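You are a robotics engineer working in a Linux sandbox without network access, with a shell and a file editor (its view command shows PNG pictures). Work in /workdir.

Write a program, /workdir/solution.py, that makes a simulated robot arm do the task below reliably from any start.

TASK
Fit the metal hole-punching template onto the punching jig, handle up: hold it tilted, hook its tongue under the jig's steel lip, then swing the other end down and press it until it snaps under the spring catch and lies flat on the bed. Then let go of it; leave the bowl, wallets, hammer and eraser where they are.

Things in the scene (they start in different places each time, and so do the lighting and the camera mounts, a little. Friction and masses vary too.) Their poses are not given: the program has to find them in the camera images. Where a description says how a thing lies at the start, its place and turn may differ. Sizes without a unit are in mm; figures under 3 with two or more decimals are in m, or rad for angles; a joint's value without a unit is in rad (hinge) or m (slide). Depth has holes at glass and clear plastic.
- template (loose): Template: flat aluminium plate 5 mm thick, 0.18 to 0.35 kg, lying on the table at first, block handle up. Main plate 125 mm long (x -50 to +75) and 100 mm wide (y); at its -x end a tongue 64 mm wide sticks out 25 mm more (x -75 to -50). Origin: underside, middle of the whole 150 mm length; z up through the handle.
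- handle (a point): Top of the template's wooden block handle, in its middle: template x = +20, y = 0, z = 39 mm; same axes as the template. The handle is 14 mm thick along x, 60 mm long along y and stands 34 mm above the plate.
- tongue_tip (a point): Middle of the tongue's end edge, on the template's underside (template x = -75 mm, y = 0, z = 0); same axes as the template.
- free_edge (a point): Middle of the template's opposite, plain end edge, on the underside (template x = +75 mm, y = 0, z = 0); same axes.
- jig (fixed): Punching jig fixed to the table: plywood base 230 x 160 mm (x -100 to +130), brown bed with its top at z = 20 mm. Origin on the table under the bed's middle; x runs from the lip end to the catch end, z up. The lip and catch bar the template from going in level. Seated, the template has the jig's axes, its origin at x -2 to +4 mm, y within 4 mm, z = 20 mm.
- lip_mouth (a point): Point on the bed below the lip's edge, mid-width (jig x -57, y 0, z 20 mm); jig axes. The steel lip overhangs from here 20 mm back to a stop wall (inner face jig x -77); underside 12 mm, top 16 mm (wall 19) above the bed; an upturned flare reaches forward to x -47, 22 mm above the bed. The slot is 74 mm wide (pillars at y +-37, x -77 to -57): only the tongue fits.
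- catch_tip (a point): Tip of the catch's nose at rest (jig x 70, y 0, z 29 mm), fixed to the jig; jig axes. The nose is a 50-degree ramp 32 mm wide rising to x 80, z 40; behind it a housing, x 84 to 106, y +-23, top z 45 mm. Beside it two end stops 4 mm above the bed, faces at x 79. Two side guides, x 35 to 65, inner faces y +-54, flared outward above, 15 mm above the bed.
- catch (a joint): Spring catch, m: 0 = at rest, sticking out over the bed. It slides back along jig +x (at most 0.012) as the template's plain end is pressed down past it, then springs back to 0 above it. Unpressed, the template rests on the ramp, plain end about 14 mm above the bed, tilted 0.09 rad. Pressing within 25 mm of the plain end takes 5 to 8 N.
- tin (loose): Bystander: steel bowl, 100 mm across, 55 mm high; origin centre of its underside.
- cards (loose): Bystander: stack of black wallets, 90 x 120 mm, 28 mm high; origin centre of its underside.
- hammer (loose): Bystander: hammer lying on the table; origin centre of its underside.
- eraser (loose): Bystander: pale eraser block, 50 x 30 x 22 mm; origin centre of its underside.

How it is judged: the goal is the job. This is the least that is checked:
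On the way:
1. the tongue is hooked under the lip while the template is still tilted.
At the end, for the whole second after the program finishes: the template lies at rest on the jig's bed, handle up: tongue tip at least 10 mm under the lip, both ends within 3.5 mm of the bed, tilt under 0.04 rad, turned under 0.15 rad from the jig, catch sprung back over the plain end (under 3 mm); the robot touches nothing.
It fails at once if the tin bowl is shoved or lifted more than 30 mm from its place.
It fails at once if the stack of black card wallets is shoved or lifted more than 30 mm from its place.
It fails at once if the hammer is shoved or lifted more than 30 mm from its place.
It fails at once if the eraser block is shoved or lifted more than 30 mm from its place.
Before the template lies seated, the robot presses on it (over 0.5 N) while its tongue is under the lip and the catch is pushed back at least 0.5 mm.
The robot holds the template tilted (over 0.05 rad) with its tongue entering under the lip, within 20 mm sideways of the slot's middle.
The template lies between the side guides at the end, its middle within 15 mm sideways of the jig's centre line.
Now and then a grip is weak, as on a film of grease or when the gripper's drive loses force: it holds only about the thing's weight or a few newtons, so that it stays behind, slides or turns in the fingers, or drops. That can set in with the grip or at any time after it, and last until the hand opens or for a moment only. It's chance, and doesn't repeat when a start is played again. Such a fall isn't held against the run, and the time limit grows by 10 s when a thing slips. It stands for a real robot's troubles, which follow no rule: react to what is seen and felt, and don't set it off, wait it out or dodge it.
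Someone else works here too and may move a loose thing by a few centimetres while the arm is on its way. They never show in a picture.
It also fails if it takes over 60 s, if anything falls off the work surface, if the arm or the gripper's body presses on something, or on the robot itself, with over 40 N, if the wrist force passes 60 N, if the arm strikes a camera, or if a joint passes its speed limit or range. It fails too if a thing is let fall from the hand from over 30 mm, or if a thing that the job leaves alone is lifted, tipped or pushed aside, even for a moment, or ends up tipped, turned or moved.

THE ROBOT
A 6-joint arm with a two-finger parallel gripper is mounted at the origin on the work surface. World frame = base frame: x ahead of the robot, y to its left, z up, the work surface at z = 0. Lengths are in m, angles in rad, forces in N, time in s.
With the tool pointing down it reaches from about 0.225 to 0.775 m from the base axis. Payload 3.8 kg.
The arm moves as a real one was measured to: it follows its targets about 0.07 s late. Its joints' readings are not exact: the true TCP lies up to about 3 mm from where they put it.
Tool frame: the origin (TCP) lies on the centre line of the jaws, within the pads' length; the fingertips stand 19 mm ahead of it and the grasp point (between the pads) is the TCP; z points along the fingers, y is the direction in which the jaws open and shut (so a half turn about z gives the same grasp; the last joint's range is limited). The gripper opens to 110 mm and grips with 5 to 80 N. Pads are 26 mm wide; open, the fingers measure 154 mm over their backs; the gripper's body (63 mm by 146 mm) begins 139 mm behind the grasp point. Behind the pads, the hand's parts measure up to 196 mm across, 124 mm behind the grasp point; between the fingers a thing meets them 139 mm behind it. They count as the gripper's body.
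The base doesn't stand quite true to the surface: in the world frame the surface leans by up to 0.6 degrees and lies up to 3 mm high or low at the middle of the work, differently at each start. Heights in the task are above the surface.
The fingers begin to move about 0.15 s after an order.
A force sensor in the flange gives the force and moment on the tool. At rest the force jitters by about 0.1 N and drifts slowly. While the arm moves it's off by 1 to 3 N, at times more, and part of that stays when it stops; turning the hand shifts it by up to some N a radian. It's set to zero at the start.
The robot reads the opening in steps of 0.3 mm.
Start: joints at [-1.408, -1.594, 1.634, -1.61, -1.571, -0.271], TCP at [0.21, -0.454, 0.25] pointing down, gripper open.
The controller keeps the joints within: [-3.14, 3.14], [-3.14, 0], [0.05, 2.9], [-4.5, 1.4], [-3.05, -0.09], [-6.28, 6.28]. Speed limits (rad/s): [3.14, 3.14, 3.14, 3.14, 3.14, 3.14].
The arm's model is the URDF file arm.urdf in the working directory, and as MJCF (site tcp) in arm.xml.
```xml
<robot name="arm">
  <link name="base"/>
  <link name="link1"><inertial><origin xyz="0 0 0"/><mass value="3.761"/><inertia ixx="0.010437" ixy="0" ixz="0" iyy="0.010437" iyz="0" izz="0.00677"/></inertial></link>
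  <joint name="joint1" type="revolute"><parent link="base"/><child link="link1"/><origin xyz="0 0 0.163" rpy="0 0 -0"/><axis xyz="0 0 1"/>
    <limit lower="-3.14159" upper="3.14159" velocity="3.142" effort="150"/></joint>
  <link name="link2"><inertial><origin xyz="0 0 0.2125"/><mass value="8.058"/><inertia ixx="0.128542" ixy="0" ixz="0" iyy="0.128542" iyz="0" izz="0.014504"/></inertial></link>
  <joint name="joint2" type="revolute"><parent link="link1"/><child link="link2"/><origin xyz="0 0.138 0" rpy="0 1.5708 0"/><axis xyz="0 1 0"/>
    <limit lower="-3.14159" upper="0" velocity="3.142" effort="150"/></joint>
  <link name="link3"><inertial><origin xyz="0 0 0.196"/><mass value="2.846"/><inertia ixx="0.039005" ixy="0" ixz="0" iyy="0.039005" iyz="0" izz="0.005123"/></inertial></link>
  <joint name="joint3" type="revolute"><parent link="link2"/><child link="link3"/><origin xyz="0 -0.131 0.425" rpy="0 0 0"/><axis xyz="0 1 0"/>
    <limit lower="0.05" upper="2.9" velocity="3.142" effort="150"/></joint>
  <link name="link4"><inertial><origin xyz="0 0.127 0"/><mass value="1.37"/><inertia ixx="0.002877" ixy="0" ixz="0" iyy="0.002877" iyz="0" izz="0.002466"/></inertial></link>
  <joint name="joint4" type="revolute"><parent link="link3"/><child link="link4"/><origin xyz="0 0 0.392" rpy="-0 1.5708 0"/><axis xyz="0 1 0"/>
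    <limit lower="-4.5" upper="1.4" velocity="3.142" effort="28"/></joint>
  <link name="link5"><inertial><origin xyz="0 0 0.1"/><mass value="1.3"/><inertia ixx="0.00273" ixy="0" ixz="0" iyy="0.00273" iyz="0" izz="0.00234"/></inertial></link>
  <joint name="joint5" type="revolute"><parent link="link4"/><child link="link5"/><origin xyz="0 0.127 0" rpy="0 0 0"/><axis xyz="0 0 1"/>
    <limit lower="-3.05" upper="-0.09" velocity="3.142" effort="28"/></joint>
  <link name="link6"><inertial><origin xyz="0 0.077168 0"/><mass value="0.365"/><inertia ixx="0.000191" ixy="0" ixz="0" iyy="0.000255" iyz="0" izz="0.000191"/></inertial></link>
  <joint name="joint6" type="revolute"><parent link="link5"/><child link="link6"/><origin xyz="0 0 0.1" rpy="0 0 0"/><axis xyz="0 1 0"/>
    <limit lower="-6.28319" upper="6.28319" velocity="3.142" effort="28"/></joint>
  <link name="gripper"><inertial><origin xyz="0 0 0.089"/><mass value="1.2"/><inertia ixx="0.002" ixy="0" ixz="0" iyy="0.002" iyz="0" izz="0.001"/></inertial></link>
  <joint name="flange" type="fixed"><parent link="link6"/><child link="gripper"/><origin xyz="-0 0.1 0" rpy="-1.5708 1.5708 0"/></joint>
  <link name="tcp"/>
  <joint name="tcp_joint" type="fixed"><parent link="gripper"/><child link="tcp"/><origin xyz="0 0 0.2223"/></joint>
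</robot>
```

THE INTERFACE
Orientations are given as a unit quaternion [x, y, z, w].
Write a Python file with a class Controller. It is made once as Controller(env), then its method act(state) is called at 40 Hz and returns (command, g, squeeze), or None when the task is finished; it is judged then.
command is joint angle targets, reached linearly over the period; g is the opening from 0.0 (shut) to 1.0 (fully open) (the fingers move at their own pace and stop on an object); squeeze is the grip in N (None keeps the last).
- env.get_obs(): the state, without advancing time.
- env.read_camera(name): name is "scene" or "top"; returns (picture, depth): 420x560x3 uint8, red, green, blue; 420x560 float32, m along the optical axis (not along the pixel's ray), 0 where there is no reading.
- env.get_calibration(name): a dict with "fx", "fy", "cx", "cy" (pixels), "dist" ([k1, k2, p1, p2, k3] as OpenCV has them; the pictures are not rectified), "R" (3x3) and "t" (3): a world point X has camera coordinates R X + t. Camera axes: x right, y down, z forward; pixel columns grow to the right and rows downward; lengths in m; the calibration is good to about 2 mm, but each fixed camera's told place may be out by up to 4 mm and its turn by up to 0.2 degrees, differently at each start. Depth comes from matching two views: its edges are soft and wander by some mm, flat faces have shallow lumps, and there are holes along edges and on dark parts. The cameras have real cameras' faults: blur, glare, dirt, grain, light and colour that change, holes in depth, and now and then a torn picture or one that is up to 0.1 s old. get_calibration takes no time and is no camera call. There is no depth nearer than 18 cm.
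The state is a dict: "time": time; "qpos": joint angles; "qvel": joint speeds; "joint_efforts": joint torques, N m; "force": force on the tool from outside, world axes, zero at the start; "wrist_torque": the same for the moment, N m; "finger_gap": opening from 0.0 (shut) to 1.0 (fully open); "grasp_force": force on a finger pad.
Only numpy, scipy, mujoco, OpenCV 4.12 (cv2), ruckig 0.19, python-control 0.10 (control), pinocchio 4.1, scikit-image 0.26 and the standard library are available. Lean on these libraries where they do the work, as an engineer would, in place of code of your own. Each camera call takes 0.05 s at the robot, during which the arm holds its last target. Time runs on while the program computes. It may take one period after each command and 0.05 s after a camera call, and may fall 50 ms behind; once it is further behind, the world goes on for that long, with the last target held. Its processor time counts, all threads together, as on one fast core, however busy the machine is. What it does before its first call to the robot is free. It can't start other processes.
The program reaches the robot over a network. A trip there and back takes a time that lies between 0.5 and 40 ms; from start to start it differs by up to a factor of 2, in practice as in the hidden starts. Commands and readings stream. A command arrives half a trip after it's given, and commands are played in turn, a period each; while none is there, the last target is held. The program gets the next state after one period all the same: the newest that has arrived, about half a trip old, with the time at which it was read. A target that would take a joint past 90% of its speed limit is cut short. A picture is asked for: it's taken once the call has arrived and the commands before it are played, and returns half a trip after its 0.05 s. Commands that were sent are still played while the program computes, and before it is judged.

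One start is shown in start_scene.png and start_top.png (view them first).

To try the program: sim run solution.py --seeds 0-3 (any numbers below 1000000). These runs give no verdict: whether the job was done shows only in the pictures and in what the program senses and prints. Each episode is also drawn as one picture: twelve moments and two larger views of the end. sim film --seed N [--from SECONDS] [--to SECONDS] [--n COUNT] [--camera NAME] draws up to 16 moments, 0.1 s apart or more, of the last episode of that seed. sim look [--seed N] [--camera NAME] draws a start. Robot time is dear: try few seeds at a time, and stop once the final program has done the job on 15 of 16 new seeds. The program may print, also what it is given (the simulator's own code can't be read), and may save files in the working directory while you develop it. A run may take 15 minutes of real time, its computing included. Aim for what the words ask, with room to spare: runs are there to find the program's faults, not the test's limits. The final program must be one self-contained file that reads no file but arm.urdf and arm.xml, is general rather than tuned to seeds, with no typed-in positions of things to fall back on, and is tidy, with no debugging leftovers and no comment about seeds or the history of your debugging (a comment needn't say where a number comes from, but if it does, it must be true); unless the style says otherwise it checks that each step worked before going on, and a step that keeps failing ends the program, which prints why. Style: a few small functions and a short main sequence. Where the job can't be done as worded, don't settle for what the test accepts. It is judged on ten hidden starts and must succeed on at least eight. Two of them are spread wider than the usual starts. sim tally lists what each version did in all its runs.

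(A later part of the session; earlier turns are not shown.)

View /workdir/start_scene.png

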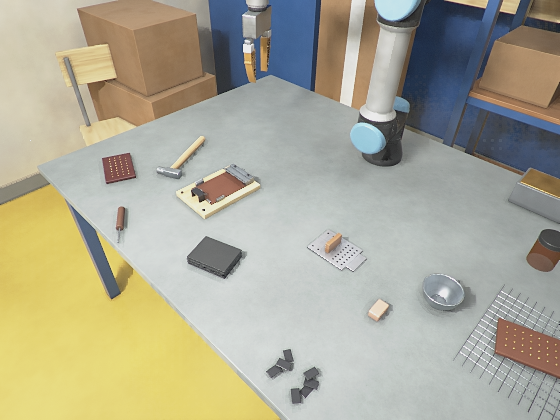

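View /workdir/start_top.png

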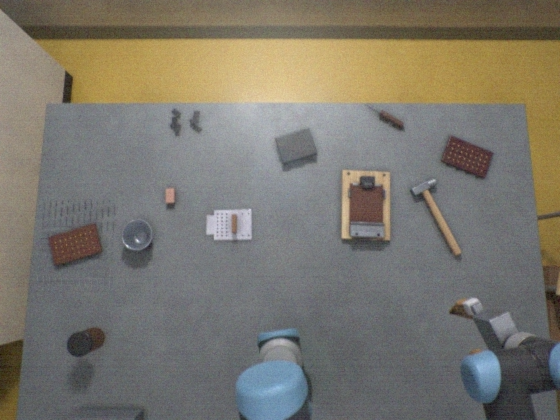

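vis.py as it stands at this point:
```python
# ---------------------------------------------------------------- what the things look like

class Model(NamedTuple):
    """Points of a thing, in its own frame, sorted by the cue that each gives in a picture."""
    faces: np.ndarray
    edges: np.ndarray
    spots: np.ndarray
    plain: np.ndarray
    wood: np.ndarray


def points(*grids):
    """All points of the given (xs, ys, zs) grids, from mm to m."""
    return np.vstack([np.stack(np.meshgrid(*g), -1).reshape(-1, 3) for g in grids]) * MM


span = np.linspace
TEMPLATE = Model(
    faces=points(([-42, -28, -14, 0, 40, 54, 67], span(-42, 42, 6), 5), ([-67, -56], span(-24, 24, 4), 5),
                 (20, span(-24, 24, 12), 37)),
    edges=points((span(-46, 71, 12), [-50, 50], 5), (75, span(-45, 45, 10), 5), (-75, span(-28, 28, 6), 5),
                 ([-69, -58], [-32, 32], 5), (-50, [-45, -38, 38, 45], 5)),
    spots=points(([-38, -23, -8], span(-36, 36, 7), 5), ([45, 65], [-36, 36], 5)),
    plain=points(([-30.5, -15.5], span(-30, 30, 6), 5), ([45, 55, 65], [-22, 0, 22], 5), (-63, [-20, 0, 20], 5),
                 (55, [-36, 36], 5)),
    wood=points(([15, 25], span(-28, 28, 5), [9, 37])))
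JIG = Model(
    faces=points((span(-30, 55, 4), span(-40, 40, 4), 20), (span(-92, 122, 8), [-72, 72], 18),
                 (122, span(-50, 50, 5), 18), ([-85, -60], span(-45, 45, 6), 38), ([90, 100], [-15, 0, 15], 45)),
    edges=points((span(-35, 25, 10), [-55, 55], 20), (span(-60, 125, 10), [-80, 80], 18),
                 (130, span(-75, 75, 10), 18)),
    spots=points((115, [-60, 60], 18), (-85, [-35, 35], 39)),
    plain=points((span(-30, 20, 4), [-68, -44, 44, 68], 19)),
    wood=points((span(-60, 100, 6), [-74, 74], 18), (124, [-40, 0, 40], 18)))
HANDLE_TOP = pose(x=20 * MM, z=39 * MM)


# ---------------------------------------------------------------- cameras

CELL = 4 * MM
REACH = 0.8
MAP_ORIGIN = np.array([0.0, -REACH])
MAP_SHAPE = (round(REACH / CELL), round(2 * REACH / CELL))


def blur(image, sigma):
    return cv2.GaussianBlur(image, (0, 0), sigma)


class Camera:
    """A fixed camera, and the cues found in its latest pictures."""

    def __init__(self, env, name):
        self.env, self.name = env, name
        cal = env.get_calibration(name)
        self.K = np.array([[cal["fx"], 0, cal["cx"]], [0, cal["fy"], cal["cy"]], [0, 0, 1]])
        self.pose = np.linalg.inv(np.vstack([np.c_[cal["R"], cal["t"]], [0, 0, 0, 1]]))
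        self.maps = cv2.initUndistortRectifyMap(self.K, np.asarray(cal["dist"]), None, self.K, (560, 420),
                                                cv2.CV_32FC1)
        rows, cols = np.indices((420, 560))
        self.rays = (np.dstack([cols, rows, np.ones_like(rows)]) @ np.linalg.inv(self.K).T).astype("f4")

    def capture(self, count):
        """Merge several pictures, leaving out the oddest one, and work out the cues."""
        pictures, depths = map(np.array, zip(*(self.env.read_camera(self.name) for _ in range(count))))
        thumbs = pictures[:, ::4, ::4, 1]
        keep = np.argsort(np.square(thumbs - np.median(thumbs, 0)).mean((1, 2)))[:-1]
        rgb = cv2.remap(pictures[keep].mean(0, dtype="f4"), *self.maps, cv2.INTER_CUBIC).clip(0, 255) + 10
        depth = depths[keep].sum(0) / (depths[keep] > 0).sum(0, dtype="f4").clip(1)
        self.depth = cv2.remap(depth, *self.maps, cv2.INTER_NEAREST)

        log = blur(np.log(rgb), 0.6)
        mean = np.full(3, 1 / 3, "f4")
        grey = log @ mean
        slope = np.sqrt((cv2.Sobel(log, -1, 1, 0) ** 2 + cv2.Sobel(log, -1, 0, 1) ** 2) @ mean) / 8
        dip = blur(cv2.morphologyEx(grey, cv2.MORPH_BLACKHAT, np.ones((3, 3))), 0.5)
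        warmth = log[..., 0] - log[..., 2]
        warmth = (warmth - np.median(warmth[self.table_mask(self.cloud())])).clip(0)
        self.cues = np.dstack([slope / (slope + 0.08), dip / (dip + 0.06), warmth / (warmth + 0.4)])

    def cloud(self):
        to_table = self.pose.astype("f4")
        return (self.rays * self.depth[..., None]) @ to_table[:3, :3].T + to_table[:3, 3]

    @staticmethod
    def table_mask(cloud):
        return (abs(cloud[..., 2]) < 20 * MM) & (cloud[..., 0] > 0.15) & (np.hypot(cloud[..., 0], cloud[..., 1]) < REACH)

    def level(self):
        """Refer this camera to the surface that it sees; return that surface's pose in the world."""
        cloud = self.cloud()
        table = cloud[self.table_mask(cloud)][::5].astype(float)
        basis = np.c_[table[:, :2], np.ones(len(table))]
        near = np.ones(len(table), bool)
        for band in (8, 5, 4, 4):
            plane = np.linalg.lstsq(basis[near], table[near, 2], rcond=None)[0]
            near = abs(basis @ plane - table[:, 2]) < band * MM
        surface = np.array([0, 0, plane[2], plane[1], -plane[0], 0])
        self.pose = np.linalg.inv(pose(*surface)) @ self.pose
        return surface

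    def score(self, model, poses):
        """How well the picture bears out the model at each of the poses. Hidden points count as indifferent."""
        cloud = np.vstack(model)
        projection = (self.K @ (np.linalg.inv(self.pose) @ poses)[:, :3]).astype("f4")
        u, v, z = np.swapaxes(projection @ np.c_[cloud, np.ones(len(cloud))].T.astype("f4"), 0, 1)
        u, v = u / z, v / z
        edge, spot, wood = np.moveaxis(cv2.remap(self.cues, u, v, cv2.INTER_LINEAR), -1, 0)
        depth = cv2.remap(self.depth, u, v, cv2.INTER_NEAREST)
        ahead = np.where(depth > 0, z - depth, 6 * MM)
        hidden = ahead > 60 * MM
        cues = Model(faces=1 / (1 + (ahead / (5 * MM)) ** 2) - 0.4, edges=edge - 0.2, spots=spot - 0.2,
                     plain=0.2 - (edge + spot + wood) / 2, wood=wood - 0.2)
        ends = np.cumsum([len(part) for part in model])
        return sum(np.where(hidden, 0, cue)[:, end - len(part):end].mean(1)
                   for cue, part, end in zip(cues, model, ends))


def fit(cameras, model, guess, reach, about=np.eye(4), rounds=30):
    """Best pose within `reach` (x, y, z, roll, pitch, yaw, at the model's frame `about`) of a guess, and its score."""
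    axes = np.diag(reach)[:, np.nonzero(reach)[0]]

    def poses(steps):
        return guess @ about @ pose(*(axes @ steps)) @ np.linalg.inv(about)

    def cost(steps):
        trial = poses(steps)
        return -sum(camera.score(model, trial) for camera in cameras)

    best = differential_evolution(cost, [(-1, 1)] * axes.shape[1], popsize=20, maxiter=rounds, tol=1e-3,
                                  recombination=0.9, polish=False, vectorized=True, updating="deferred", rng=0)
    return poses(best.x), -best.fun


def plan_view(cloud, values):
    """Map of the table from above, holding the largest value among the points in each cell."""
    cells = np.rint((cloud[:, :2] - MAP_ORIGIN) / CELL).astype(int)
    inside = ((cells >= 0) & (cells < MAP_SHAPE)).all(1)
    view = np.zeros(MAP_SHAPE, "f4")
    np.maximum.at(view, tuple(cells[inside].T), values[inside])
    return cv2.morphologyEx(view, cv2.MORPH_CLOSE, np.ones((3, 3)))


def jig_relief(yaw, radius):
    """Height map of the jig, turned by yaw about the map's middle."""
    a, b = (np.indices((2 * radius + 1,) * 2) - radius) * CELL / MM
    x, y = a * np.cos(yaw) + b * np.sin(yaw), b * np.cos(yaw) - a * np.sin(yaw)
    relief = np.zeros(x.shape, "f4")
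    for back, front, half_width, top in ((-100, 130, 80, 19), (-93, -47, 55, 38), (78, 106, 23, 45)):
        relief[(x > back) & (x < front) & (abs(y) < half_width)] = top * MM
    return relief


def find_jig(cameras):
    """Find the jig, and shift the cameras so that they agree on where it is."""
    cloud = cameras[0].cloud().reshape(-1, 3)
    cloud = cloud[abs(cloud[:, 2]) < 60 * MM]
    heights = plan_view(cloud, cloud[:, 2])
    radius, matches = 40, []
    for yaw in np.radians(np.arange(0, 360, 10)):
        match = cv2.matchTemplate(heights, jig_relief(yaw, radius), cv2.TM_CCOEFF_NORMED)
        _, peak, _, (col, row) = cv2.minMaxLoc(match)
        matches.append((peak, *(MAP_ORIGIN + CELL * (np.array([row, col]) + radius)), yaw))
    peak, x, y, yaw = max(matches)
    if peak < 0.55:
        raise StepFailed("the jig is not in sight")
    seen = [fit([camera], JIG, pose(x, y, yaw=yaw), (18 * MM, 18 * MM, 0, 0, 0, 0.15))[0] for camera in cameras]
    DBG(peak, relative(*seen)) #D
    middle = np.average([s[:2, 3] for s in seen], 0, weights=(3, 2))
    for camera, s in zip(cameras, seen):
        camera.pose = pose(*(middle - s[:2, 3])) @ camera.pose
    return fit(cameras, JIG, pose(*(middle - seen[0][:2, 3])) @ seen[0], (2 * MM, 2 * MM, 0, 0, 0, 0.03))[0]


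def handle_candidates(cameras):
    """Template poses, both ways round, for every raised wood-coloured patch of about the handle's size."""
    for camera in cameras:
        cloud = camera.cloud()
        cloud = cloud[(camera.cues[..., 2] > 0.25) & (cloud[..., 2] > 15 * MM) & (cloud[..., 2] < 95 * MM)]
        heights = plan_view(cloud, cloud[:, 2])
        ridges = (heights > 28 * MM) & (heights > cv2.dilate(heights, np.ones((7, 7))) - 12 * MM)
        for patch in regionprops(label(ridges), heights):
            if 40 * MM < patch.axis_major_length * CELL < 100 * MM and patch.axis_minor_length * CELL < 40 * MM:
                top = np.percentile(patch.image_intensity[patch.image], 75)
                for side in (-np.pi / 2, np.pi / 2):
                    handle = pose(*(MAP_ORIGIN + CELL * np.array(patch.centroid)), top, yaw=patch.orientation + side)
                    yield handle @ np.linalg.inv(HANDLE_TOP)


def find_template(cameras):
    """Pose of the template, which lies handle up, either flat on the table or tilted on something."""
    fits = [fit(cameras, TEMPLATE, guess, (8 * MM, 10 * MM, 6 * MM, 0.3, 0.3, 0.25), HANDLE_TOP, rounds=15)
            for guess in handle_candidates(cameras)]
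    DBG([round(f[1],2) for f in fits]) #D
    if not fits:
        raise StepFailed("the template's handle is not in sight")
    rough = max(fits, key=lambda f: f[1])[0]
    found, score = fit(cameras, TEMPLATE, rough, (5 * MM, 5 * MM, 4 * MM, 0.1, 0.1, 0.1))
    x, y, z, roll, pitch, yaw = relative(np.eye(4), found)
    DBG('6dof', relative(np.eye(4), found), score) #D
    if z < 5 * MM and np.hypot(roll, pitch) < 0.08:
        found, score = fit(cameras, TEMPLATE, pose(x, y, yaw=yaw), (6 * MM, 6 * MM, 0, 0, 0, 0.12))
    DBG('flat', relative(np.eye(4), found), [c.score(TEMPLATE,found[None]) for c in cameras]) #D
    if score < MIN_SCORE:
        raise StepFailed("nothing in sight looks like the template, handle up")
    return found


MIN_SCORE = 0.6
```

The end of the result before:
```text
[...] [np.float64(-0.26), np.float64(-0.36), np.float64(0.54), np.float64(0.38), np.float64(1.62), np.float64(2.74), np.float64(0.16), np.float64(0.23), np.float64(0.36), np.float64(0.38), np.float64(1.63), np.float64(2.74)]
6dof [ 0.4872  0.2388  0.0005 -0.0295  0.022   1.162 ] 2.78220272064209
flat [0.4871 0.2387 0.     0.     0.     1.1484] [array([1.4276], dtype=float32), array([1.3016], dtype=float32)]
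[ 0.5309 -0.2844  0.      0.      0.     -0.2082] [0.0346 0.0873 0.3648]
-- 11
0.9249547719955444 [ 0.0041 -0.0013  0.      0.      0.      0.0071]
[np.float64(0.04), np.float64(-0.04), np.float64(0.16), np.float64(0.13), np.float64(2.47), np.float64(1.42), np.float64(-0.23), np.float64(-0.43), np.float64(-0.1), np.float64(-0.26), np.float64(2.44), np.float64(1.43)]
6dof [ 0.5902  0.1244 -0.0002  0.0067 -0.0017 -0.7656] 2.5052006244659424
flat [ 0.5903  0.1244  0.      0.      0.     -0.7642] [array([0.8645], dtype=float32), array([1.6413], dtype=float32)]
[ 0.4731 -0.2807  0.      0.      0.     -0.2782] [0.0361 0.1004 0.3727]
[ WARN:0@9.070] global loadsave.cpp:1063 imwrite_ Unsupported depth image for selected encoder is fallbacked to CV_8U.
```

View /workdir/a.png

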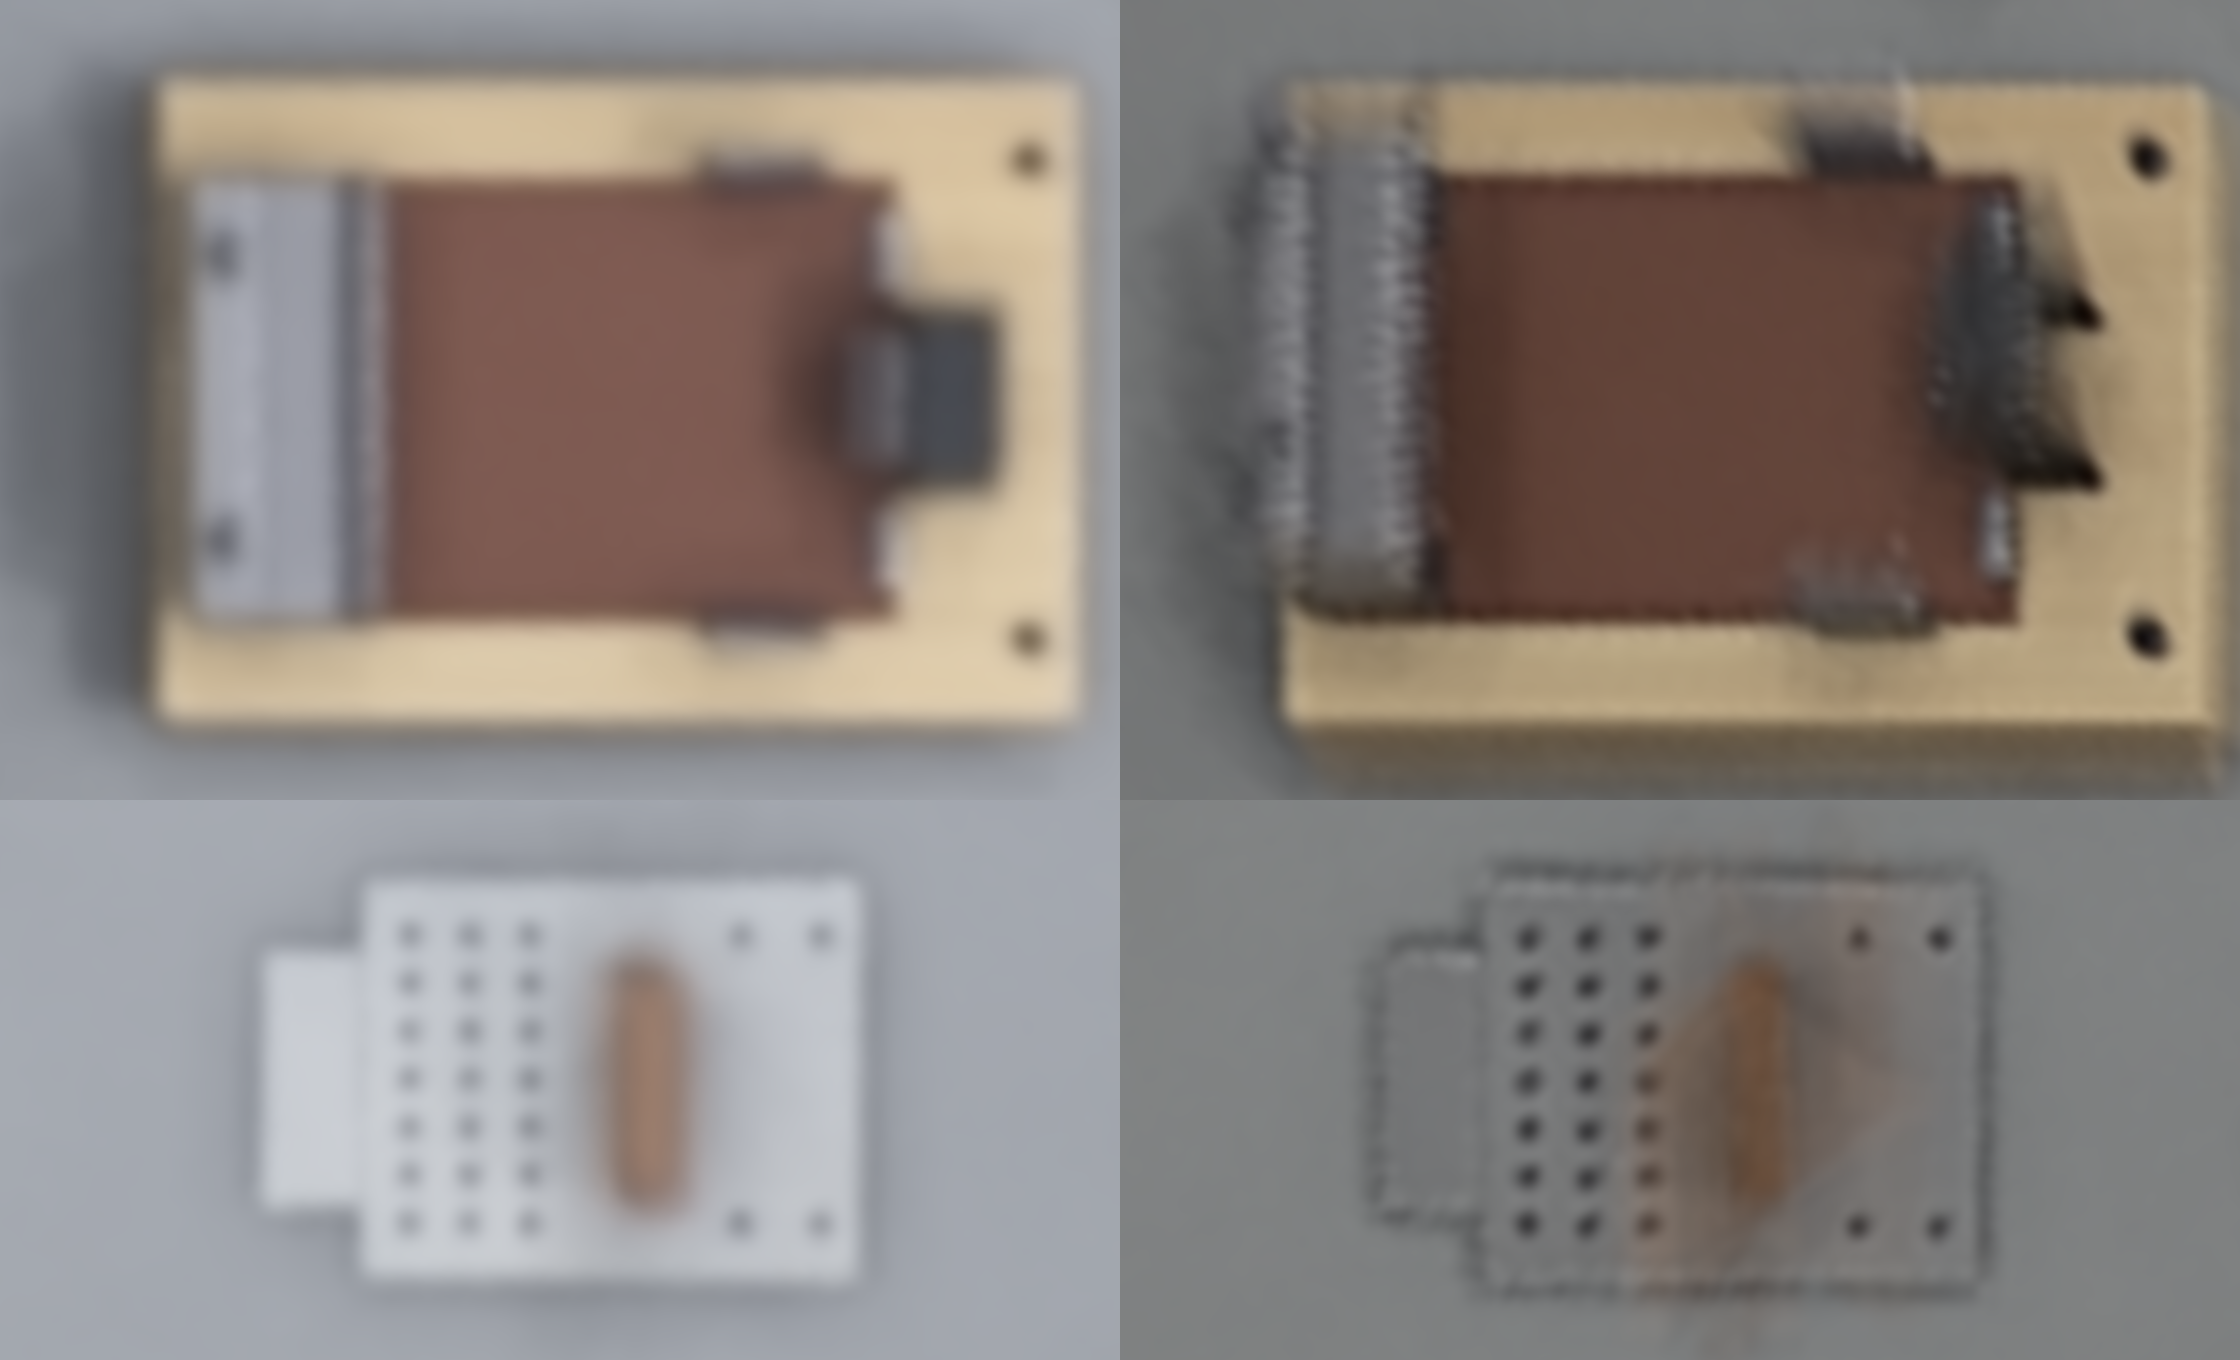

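```bash
cd /workdir; python - <<'E'
s=open('vis.py').read()
s=s.replace("spots=points((115, [-60, 60], 18), (-85, [-35, 35], 39))","spots=points((118, [-60, 60], 19), (-85, [-36, 36], 39))")
s=s[:s.index("def find_template")]+'''def find_template(cameras, last=None):
    """Pose of the template, lying handle up, flat on the table or tilted on something; near `last` if given."""
    guesses = list(handle_candidates(cameras))
    if last is not None:
        guesses = [last] + [g for g in guesses if np.linalg.norm(relative(last, g)[:3]) < 0.15]
    fits = [fit(cameras, TEMPLATE, guess, (8 * MM, 10 * MM, 6 * MM, 0.3, 0.3, 0.25), HANDLE_TOP, rounds=15)
            for guess in guesses]
    DBG([round(float(f[1]),2) for f in fits]) #D
    if not fits:
        raise StepFailed("the template's handle is not in sight")
    rough = max(fits, key=lambda f: f[1])[0]
    found, score = fit(cameras, TEMPLATE, rough, (5 * MM, 5 * MM, 4 * MM, 0.1, 0.1, 0.1))
    x, y, z, roll, pitch, yaw = relative(np.eye(4), found)
    DBG('6dof', relative(np.eye(4), found), [c.score(TEMPLATE,found[None]) for c in cameras]) #D
    if z < 5 * MM and np.hypot(roll, pitch) < 0.08:
        found, score = fit(cameras, TEMPLATE, pose(x, y, yaw=yaw), (6 * MM, 6 * MM, 0, 0, 0, 0.12))
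    if score < (CLEAR_VIEW_SCORE if last is None else PART_VIEW_SCORE):
        raise StepFailed("nothing in sight looks like the template, handle up")
    return found


'''
s=s.replace("CELL = 4 * MM\n","CLEAR_VIEW_SCORE = 1.1   # least score for a match with the arm out of the way\nPART_VIEW_SCORE = 0.5    # and with the hand above the template\nCELL = 4 * MM\n")
open('vis.py','w').write(s)
E
cat > arm.py <<'E'
# ---------------------------------------------------------------- arm

STROKE = 110 * MM
SQUEEZE = 60.0
BUMP_FORCE = 20.0
HANDLE_GAP = (10 * MM, 19 * MM)


class Arm:
    """Cartesian moves of the hand frame: origin at the TCP, z back along the fingers, x across the jaws."""

    def __init__(self, state, table):
        self.model = mujoco.MjModel.from_xml_path("arm.xml")
        self.data = mujoco.MjData(self.model)
        self.state, self.table = state, table
        self.tool = pose(roll=np.pi, yaw=np.pi / 2)
        self.q = np.array(state["qpos"])
        self.target = self.hand()
        self.opening = STROKE
        self.holding = False

    def tcp(self, q):
        self.data.qpos[:] = q
        mujoco.mj_kinematics(self.model, self.data)
        site = self.data.site("tcp")
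        return np.vstack([np.c_[site.xmat.reshape(3, 3), site.xpos], [0, 0, 0, 1]])

    def hand(self):
        return np.linalg.inv(self.table) @ self.tcp(self.state["qpos"]) @ np.linalg.inv(self.tool)

    def solve(self, hand):
        goal, q, jacobian = self.table @ hand @ self.tool, self.q.copy(), np.zeros((6, 6))
        for _ in range(10):
            now = self.tcp(q)
            error = np.r_[goal[:3, 3] - now[:3, 3], Rotation.from_matrix(goal[:3, :3] @ now[:3, :3].T).as_rotvec()]
            if np.linalg.norm(error) < 1e-6:
                low, high = self.model.jnt_range.T
                if (q > low).all() and (q < high).all():
                    return q
            mujoco.mj_comPos(self.model, self.data)
            mujoco.mj_jacSite(self.model, self.data, jacobian[:3], jacobian[3:], self.model.site("tcp").id)
            q += np.linalg.lstsq(jacobian, error, rcond=1e-3)[0]
        raise StepFailed("the arm cannot reach that far")

    def face(self, goal):
        """Of the two equal grasps, half a turn apart, choose the one that leaves the last joint nearer its middle."""
        now, then = relative(np.eye(4), self.target), relative(np.eye(4), goal)
        swing = np.arctan2(then[1], then[0]) - np.arctan2(now[1], now[0])
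        flip = min((np.eye(4), pose(yaw=np.pi)),
                   key=lambda f: abs(self.q[5] + swing - relative(self.target @ f, goal)[5]))
        self.target, self.tool = self.target @ flip, flip @ self.tool

    def step(self, target):
        self.q, self.target = self.solve(target), target
        yield self.q, self.opening / STROKE, SQUEEZE
        if self.holding and self.state["finger_gap"] * STROKE < HANDLE_GAP[0]:
            self.holding = False
            raise StepFailed("the template slipped out of the fingers")

    def wait(self, seconds):
        """Hold still; return the mean force at the end."""
        forces = []
        for _ in range(round(seconds / DT)):
            yield from self.step(self.target)
            forces.append(self.state["force"])
        return np.mean(forces[-4:], 0)

    def move(self, goal, speed=0.35, turn_speed=1.0, about=np.eye(4), limit=BUMP_FORCE):
        """Go smoothly to the goal, with the hand-fixed frame `about` on a straight line; stop at a bump."""
        start, end = self.target @ about, goal @ about
        shift = end[:3, 3] - start[:3, 3]
        turn = Rotation.from_matrix(start[:3, :3].T @ end[:3, :3])
        length = np.linalg.norm(shift)
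        seconds = max(length / speed, turn.magnitude() / turn_speed, np.sqrt(3 * length), 0.2)
        rest = self.state["force"]
        for s in span(0, 1, round(seconds / DT) + 1)[1:]:
            s = s ** 3 * (10 - 15 * s + 6 * s * s)
            frame = pose(*(start[:3, 3] + s * shift))
            frame[:3, :3] = start[:3, :3] @ (turn ** s).as_matrix()
            yield from self.step(frame @ np.linalg.inv(about))
            if np.linalg.norm(self.state["force"] - rest) > limit:
                yield from self.step(self.hand())
                raise StepFailed("the hand or the template bumped into something")

    def probe(self, direction, distance, speed=8 * MM, force=3.0):
        """Creep along a direction until something pushes back; stay there and return the hand's pose."""
        rest = yield from self.wait(0.3)
        for _ in range(round(distance / speed / DT)):
            yield from self.step(pose(*(direction * speed * DT)) @ self.target)
            if (rest - self.state["force"]) @ direction > force:
                lead = (self.target - self.hand())[:3, 3] @ direction
                yield from self.step(pose(*(-lead * direction)) @ self.target)
                return self.target
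        raise StepFailed("no contact where there should be one")

    def jaws(self, opening):
        """Open or shut the fingers, wait until they stop, and return the gap."""
        self.opening, self.holding = opening, False
        yield from self.wait(0.25)
        for _ in range(20):
            gap = self.state["finger_gap"]
            yield from self.wait(0.1)
            if abs(self.state["finger_gap"] - gap) * STROKE < 0.4 * MM:
                break
        return self.state["finger_gap"] * STROKE


E
cat > task.py <<'E'
# ---------------------------------------------------------------- the job

ATTEMPTS = 4
BED = 20 * MM
WALL = -77 * MM
CARRY_HEIGHT = 70 * MM
TIP_CLEARANCE = 1 * MM                                     # fingertips above the plate
GRIP = pose(x=20 * MM, z=(5 + 19) * MM + TIP_CLEARANCE)    # the hand, in the template's frame
TONGUE = np.linalg.inv(GRIP) @ pose(x=-75 * MM)            # the tongue's tip, in the hand's frame
STEEP, SHALLOW = 0.25, 0.19    # tilts that clear the catch housing before, and the lip after, the tongue slides in


def tongue_at(jig, x, height, tilt):
    """Hand pose that holds the tongue's tip at jig x, at a height above the bed, with the plain end tilted up."""
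    return jig @ pose(x=x, z=BED + height, pitch=-tilt) @ np.linalg.inv(TONGUE)


def at_height(frame, z):
    return pose(z=z - frame[2, 3]) @ frame


def look(arm, cameras):
    yield from arm.wait(0.25)
    for camera in cameras:
        camera.capture(4)


def pick_up(arm, cameras, template):
    """Grip the handle, fingertips just above the plate; return where the template lay."""
    arm.opening = 64 * MM
    arm.face(template @ GRIP)
    for _ in range(ATTEMPTS):
        yield from arm.move(template @ GRIP @ pose(z=95 * MM))
        yield from look(arm, cameras)
        before, template = template, find_template(cameras, template)
        if np.linalg.norm(relative(before @ GRIP, template @ GRIP)[:3]) < 8 * MM:
            break
        print("The template has been moved; following it.")
    else:
        raise StepFailed("the template does not stay put")
    yield from arm.move(template @ GRIP @ pose(z=9 * MM), speed=0.1, limit=12)
    touch = yield from arm.probe(-template[:3, 2], 22 * MM)
    DBG('touch', relative(template @ GRIP, touch)) #D
    yield from arm.move(touch @ pose(z=TIP_CLEARANCE))
    gap = yield from arm.jaws(0)
    if not HANDLE_GAP[0] < gap < HANDLE_GAP[1]:
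        raise StepFailed(f"the fingers shut to {gap / MM:.0f} mm, which is not the handle")
    arm.holding = True
    return arm.target


def bring_over(arm, cameras, jig):
    """Carry the template above the jig and see how it hangs; return the jig's pose as the arm must aim for it."""
    height = CARRY_HEIGHT + GRIP[2, 3]
    yield from arm.move(at_height(arm.target, height), speed=0.1)
    yield from arm.move(at_height(tongue_at(jig, -40 * MM, 0, 0), height), speed=0.25)
    yield from look(arm, cameras)
    held = arm.hand() @ np.linalg.inv(GRIP)
    seen, score = fit(cameras, TEMPLATE, held @ pose(z=-6 * MM), (10 * MM, 16 * MM, 16 * MM, 0.2, 0, 0), rounds=40)
    DBG('inhand', relative(held, seen), [c.score(TEMPLATE,seen[None]) for c in cameras]) #D
    return pose(*(held - seen)[:3, 3]) @ jig


def hook(arm, jig):
    """Feel for the bed, then slide the tilted tongue under the lip to the wall; return the jig's pose as felt."""
    yield from arm.move(tongue_at(jig, -39 * MM, 6 * MM, STEEP), speed=0.05, turn_speed=0.3, about=TONGUE)
    touch = yield from arm.probe(-jig[:3, 2], 12 * MM)
    DBG('bed', relative(jig, touch @ TONGUE)) #D
    jig = jig @ pose(z=relative(jig, touch @ TONGUE)[2] - BED)
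    yield from arm.move(tongue_at(jig, -40 * MM, 2 * MM, STEEP))
    yield from arm.move(tongue_at(jig, -71 * MM, 1.8 * MM, SHALLOW), speed=0.02, about=TONGUE, limit=10)
    touch = yield from arm.probe(-jig[:3, 0], 12 * MM, force=4)
    DBG('wall', relative(jig, touch @ TONGUE)) #D
    return jig @ pose(x=relative(jig, touch @ TONGUE)[0] - WALL)


def press(arm, jig):
    """Swing the plain end down about the tongue and press it past the catch, on to the bed."""
    x = WALL + 2.5 * MM
    yield from arm.move(tongue_at(jig, x, 1.5 * MM, SHALLOW))
    ys=[] #D
    for sg in (1,-1): #D
        t = yield from arm.probe(sg*jig[:3,1], 12*MM); ys.append(relative(jig,t@TONGUE)[1]) #D
        yield from arm.move(tongue_at(jig, x, 1.5 * MM, SHALLOW)) #D
    DBG('sides',np.array(ys)) #D
    yield from arm.move(tongue_at(jig, x, 1 * MM, 0), turn_speed=0.08, about=TONGUE, limit=30)
    touch = yield from arm.probe(-jig[:3, 2], 8 * MM, speed=4 * MM, force=12)
    DBG('seat', relative(jig, touch @ TONGUE)) #D


def let_go(arm):
    yield from arm.jaws(34 * MM)
    yield from arm.move(arm.target @ pose(z=0.1), speed=0.15)


class Controller:
    def __init__(self, env):
        self.cameras = [Camera(env, "top"), Camera(env, "scene")]
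        for camera in self.cameras:
            camera.capture(6)
        table = pose(*np.mean([camera.level() for camera in self.cameras], 0))
        self.arm = Arm(env.get_obs(), table)
        self.commands = self.job(self.arm, self.cameras)

    def act(self, state):
        self.arm.state = state
        try:
            return next(self.commands, None)
        except StepFailed as why:
            print(f"Giving up: {why}.")
            return None

    def job(self, arm, cameras):
        jig = find_jig(cameras)
        yield from pick_up(arm, cameras, find_template(cameras))
        aim = yield from bring_over(arm, cameras, jig)
        aim = yield from hook(arm, aim)
        yield from press(arm, aim)
        yield from let_go(arm)
        yield from look(arm, cameras)
        print(relative(jig, find_template(cameras, jig @ pose(z=BED))))
E
cat > dbg.py <<'E'

import pickle
np.set_printoptions(precision=4,suppress=True,linewidth=200)
NOW=[0]
def DBG(*a): print('%.2f'%NOW[0],*a)
class _Env:
    def __init__(s,e): s.e=e; s.fr=[]
    def get_obs(s): return s.e.get_obs()
    def get_calibration(s,n): return s.e.get_calibration(n)
    def read_camera(s,n):
        f=s.e.read_camera(n); s.fr.append((NOW[0],n,f)); return f
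_C=Controller
class Controller(_C):
    def __init__(s,env):
        s.e=_Env(env); s.log=[]; super().__init__(s.e)
    def act(s,st):
        NOW[0]=st['time']; r=super().act(st)
        if r is not None and 'FAULT' in globals(): r=FAULT(s,st,r)
        s.log.append((st,s.arm.target,s.arm.hand()))
        if r is None:
            k='%d'%abs(s.e.get_calibration('top')['t'][0]*1e8); print('KEY',k)
            pickle.dump(dict(log=s.log,fr=s.e.fr,cal={n:s.e.get_calibration(n) for n in('top','scene')},poses=[c.pose for c in s.cameras]),open(f'data/{k}.pkl','wb'))
        return r
E
cat > go.sh <<'E'
cat head.py vis.py arm.py task.py dbg.py $2 > dev.py
cat head.py vis.py arm.py task.py | grep -v '#D$' > solution.py
sim run dev.py --seeds $1 | tee log.txt
python - <<'X'
import re,os
for b in re.split(r'^seed ',open('log.txt').read(),flags=re.M)[1:]:
    k=re.search(r'KEY (\S+)',b)
    if k: os.rename(f'data/{k[1]}.pkl',f'data/r{b.split(":")[0]}.pkl')
X
E
python -c "import matplotlib" ; bash go.sh 0-1
```

```text
seed 0: ran (25.42 s, 1.27 s of it while the program computed)
  peaks (forces smoothed over 0.04 s; joint_speed as a share of its limit): {'wrist_N': 9.8, 'joint_speed': 0.52}
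  printed:
    0.62 0.9381347894668579 [-0.0058 -0.0021  0.      0.      0.     -0.0015]
    0.62 [-0.33, -0.45, 0.17, -0.02, 0.1, 0.07, 0.18, 0.22, 1.54, 2.92, -0.2, -0.41, 0.46, 0.38, 1.55, 2.95, 0.06, 0.13]
    0.62 6dof [0.5494 0.1264 0.0002 0.0038 0.002  1.4844] [array([1.3455], dtype=float32), array([1.6341], dtype=float32)]
    3.60 [1.6, 0.95, 1.58]
    3.60 6dof [ 0.5485  0.1261 -0.0003  0.0212 -0.0046  1.4849] [array([0.0258], dtype=float32), array([1.6272], dtype=float32)]
    7.14 touch [-0.      0.     -0.0046 -0.      0.      0.    ]
    10.54 inhand [-0.0002  0.0002  0.0022 -0.004   0.     -0.    ] [array([0.4054], dtype=float32), array([1.562], dtype=float32)]
    13.10 bed [-0.039 -0.     0.019 -0.    -0.25   0.   ]
    15.97 wall [-0.0767 -0.      0.0218 -0.     -0.19    0.    ]
    18.77 sides [ 0.0042 -0.0067]
    21.88 seat [-0.0745  0.      0.0203  0.      0.     -0.    ]
    23.35 [1.75, 0.36, 0.51, 1.72, 1.18, 0.35, 0.43]
    23.35 6dof [ 0.5714 -0.2427  0.0203  0.0052  0.0005 -0.3012] [array([0.3844], dtype=float32), array([1.4073], dtype=float32)]
    [ 0.0007 -0.0002  0.0203  0.0052  0.0005 -0.0097]
    KEY 918403
seed 1: ran (24.18 s, 0.9 s of it while the program computed)
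  peaks (forces smoothed over 0.04 s; joint_speed as a share of its limit): {'wrist_N': 12.53, 'joint_speed': 0.78}
  printed:
    0.61 0.9448138475418091 [ 0.0044 -0.0055  0.      0.      0.     -0.009 ]
    0.61 [-0.43, -0.5, 1.55, 2.46, 0.29, 0.35, 1.52, 2.46, 0.23, 0.08]
    0.61 6dof [ 0.4625 -0.1102 -0.0007 -0.0036 -0.0145  1.6588] [array([1.4432], dtype=float32), array([1.0559], dtype=float32)]
    2.71 [1.09, 0.78, 1.09]
    2.71 6dof [ 0.4605 -0.1117 -0.0016  0.0033 -0.0125  1.655 ] [array([0.0568], dtype=float32), array([1.0629], dtype=float32)]
    5.85 touch [ 0.      0.     -0.0015 -0.      0.     -0.    ]
    9.07 inhand [ 0.0021  0.0012 -0.0063 -0.0036  0.      0.    ] [array([0.2201], dtype=float32), array([1.1062], dtype=float32)]
    11.68 bed [-0.039  0.     0.018  0.    -0.25  -0.   ]
    14.68 wall [-0.0776  0.      0.0218 -0.     -0.19   -0.    ]
    17.73 sides [ 0.0047 -0.0079]
    20.81 seat [-0.0745  0.      0.0206 -0.      0.      0.    ]
    22.28 [1.29, 0.37, 0.34]
    22.28 6dof [ 0.5471  0.2796  0.0202 -0.0102  0.0108  0.2653] [array([0.1177], dtype=float32), array([1.2589], dtype=float32)]
    [-0.0003  0.0007  0.0202 -0.0102  0.0108 -0.0053]
    KEY 3034287
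seed 0 drawn, picture: /workdir/pics/film_14_0.png
seed 1 drawn, picture: /workdir/pics/film_14_1.png
2 run
```

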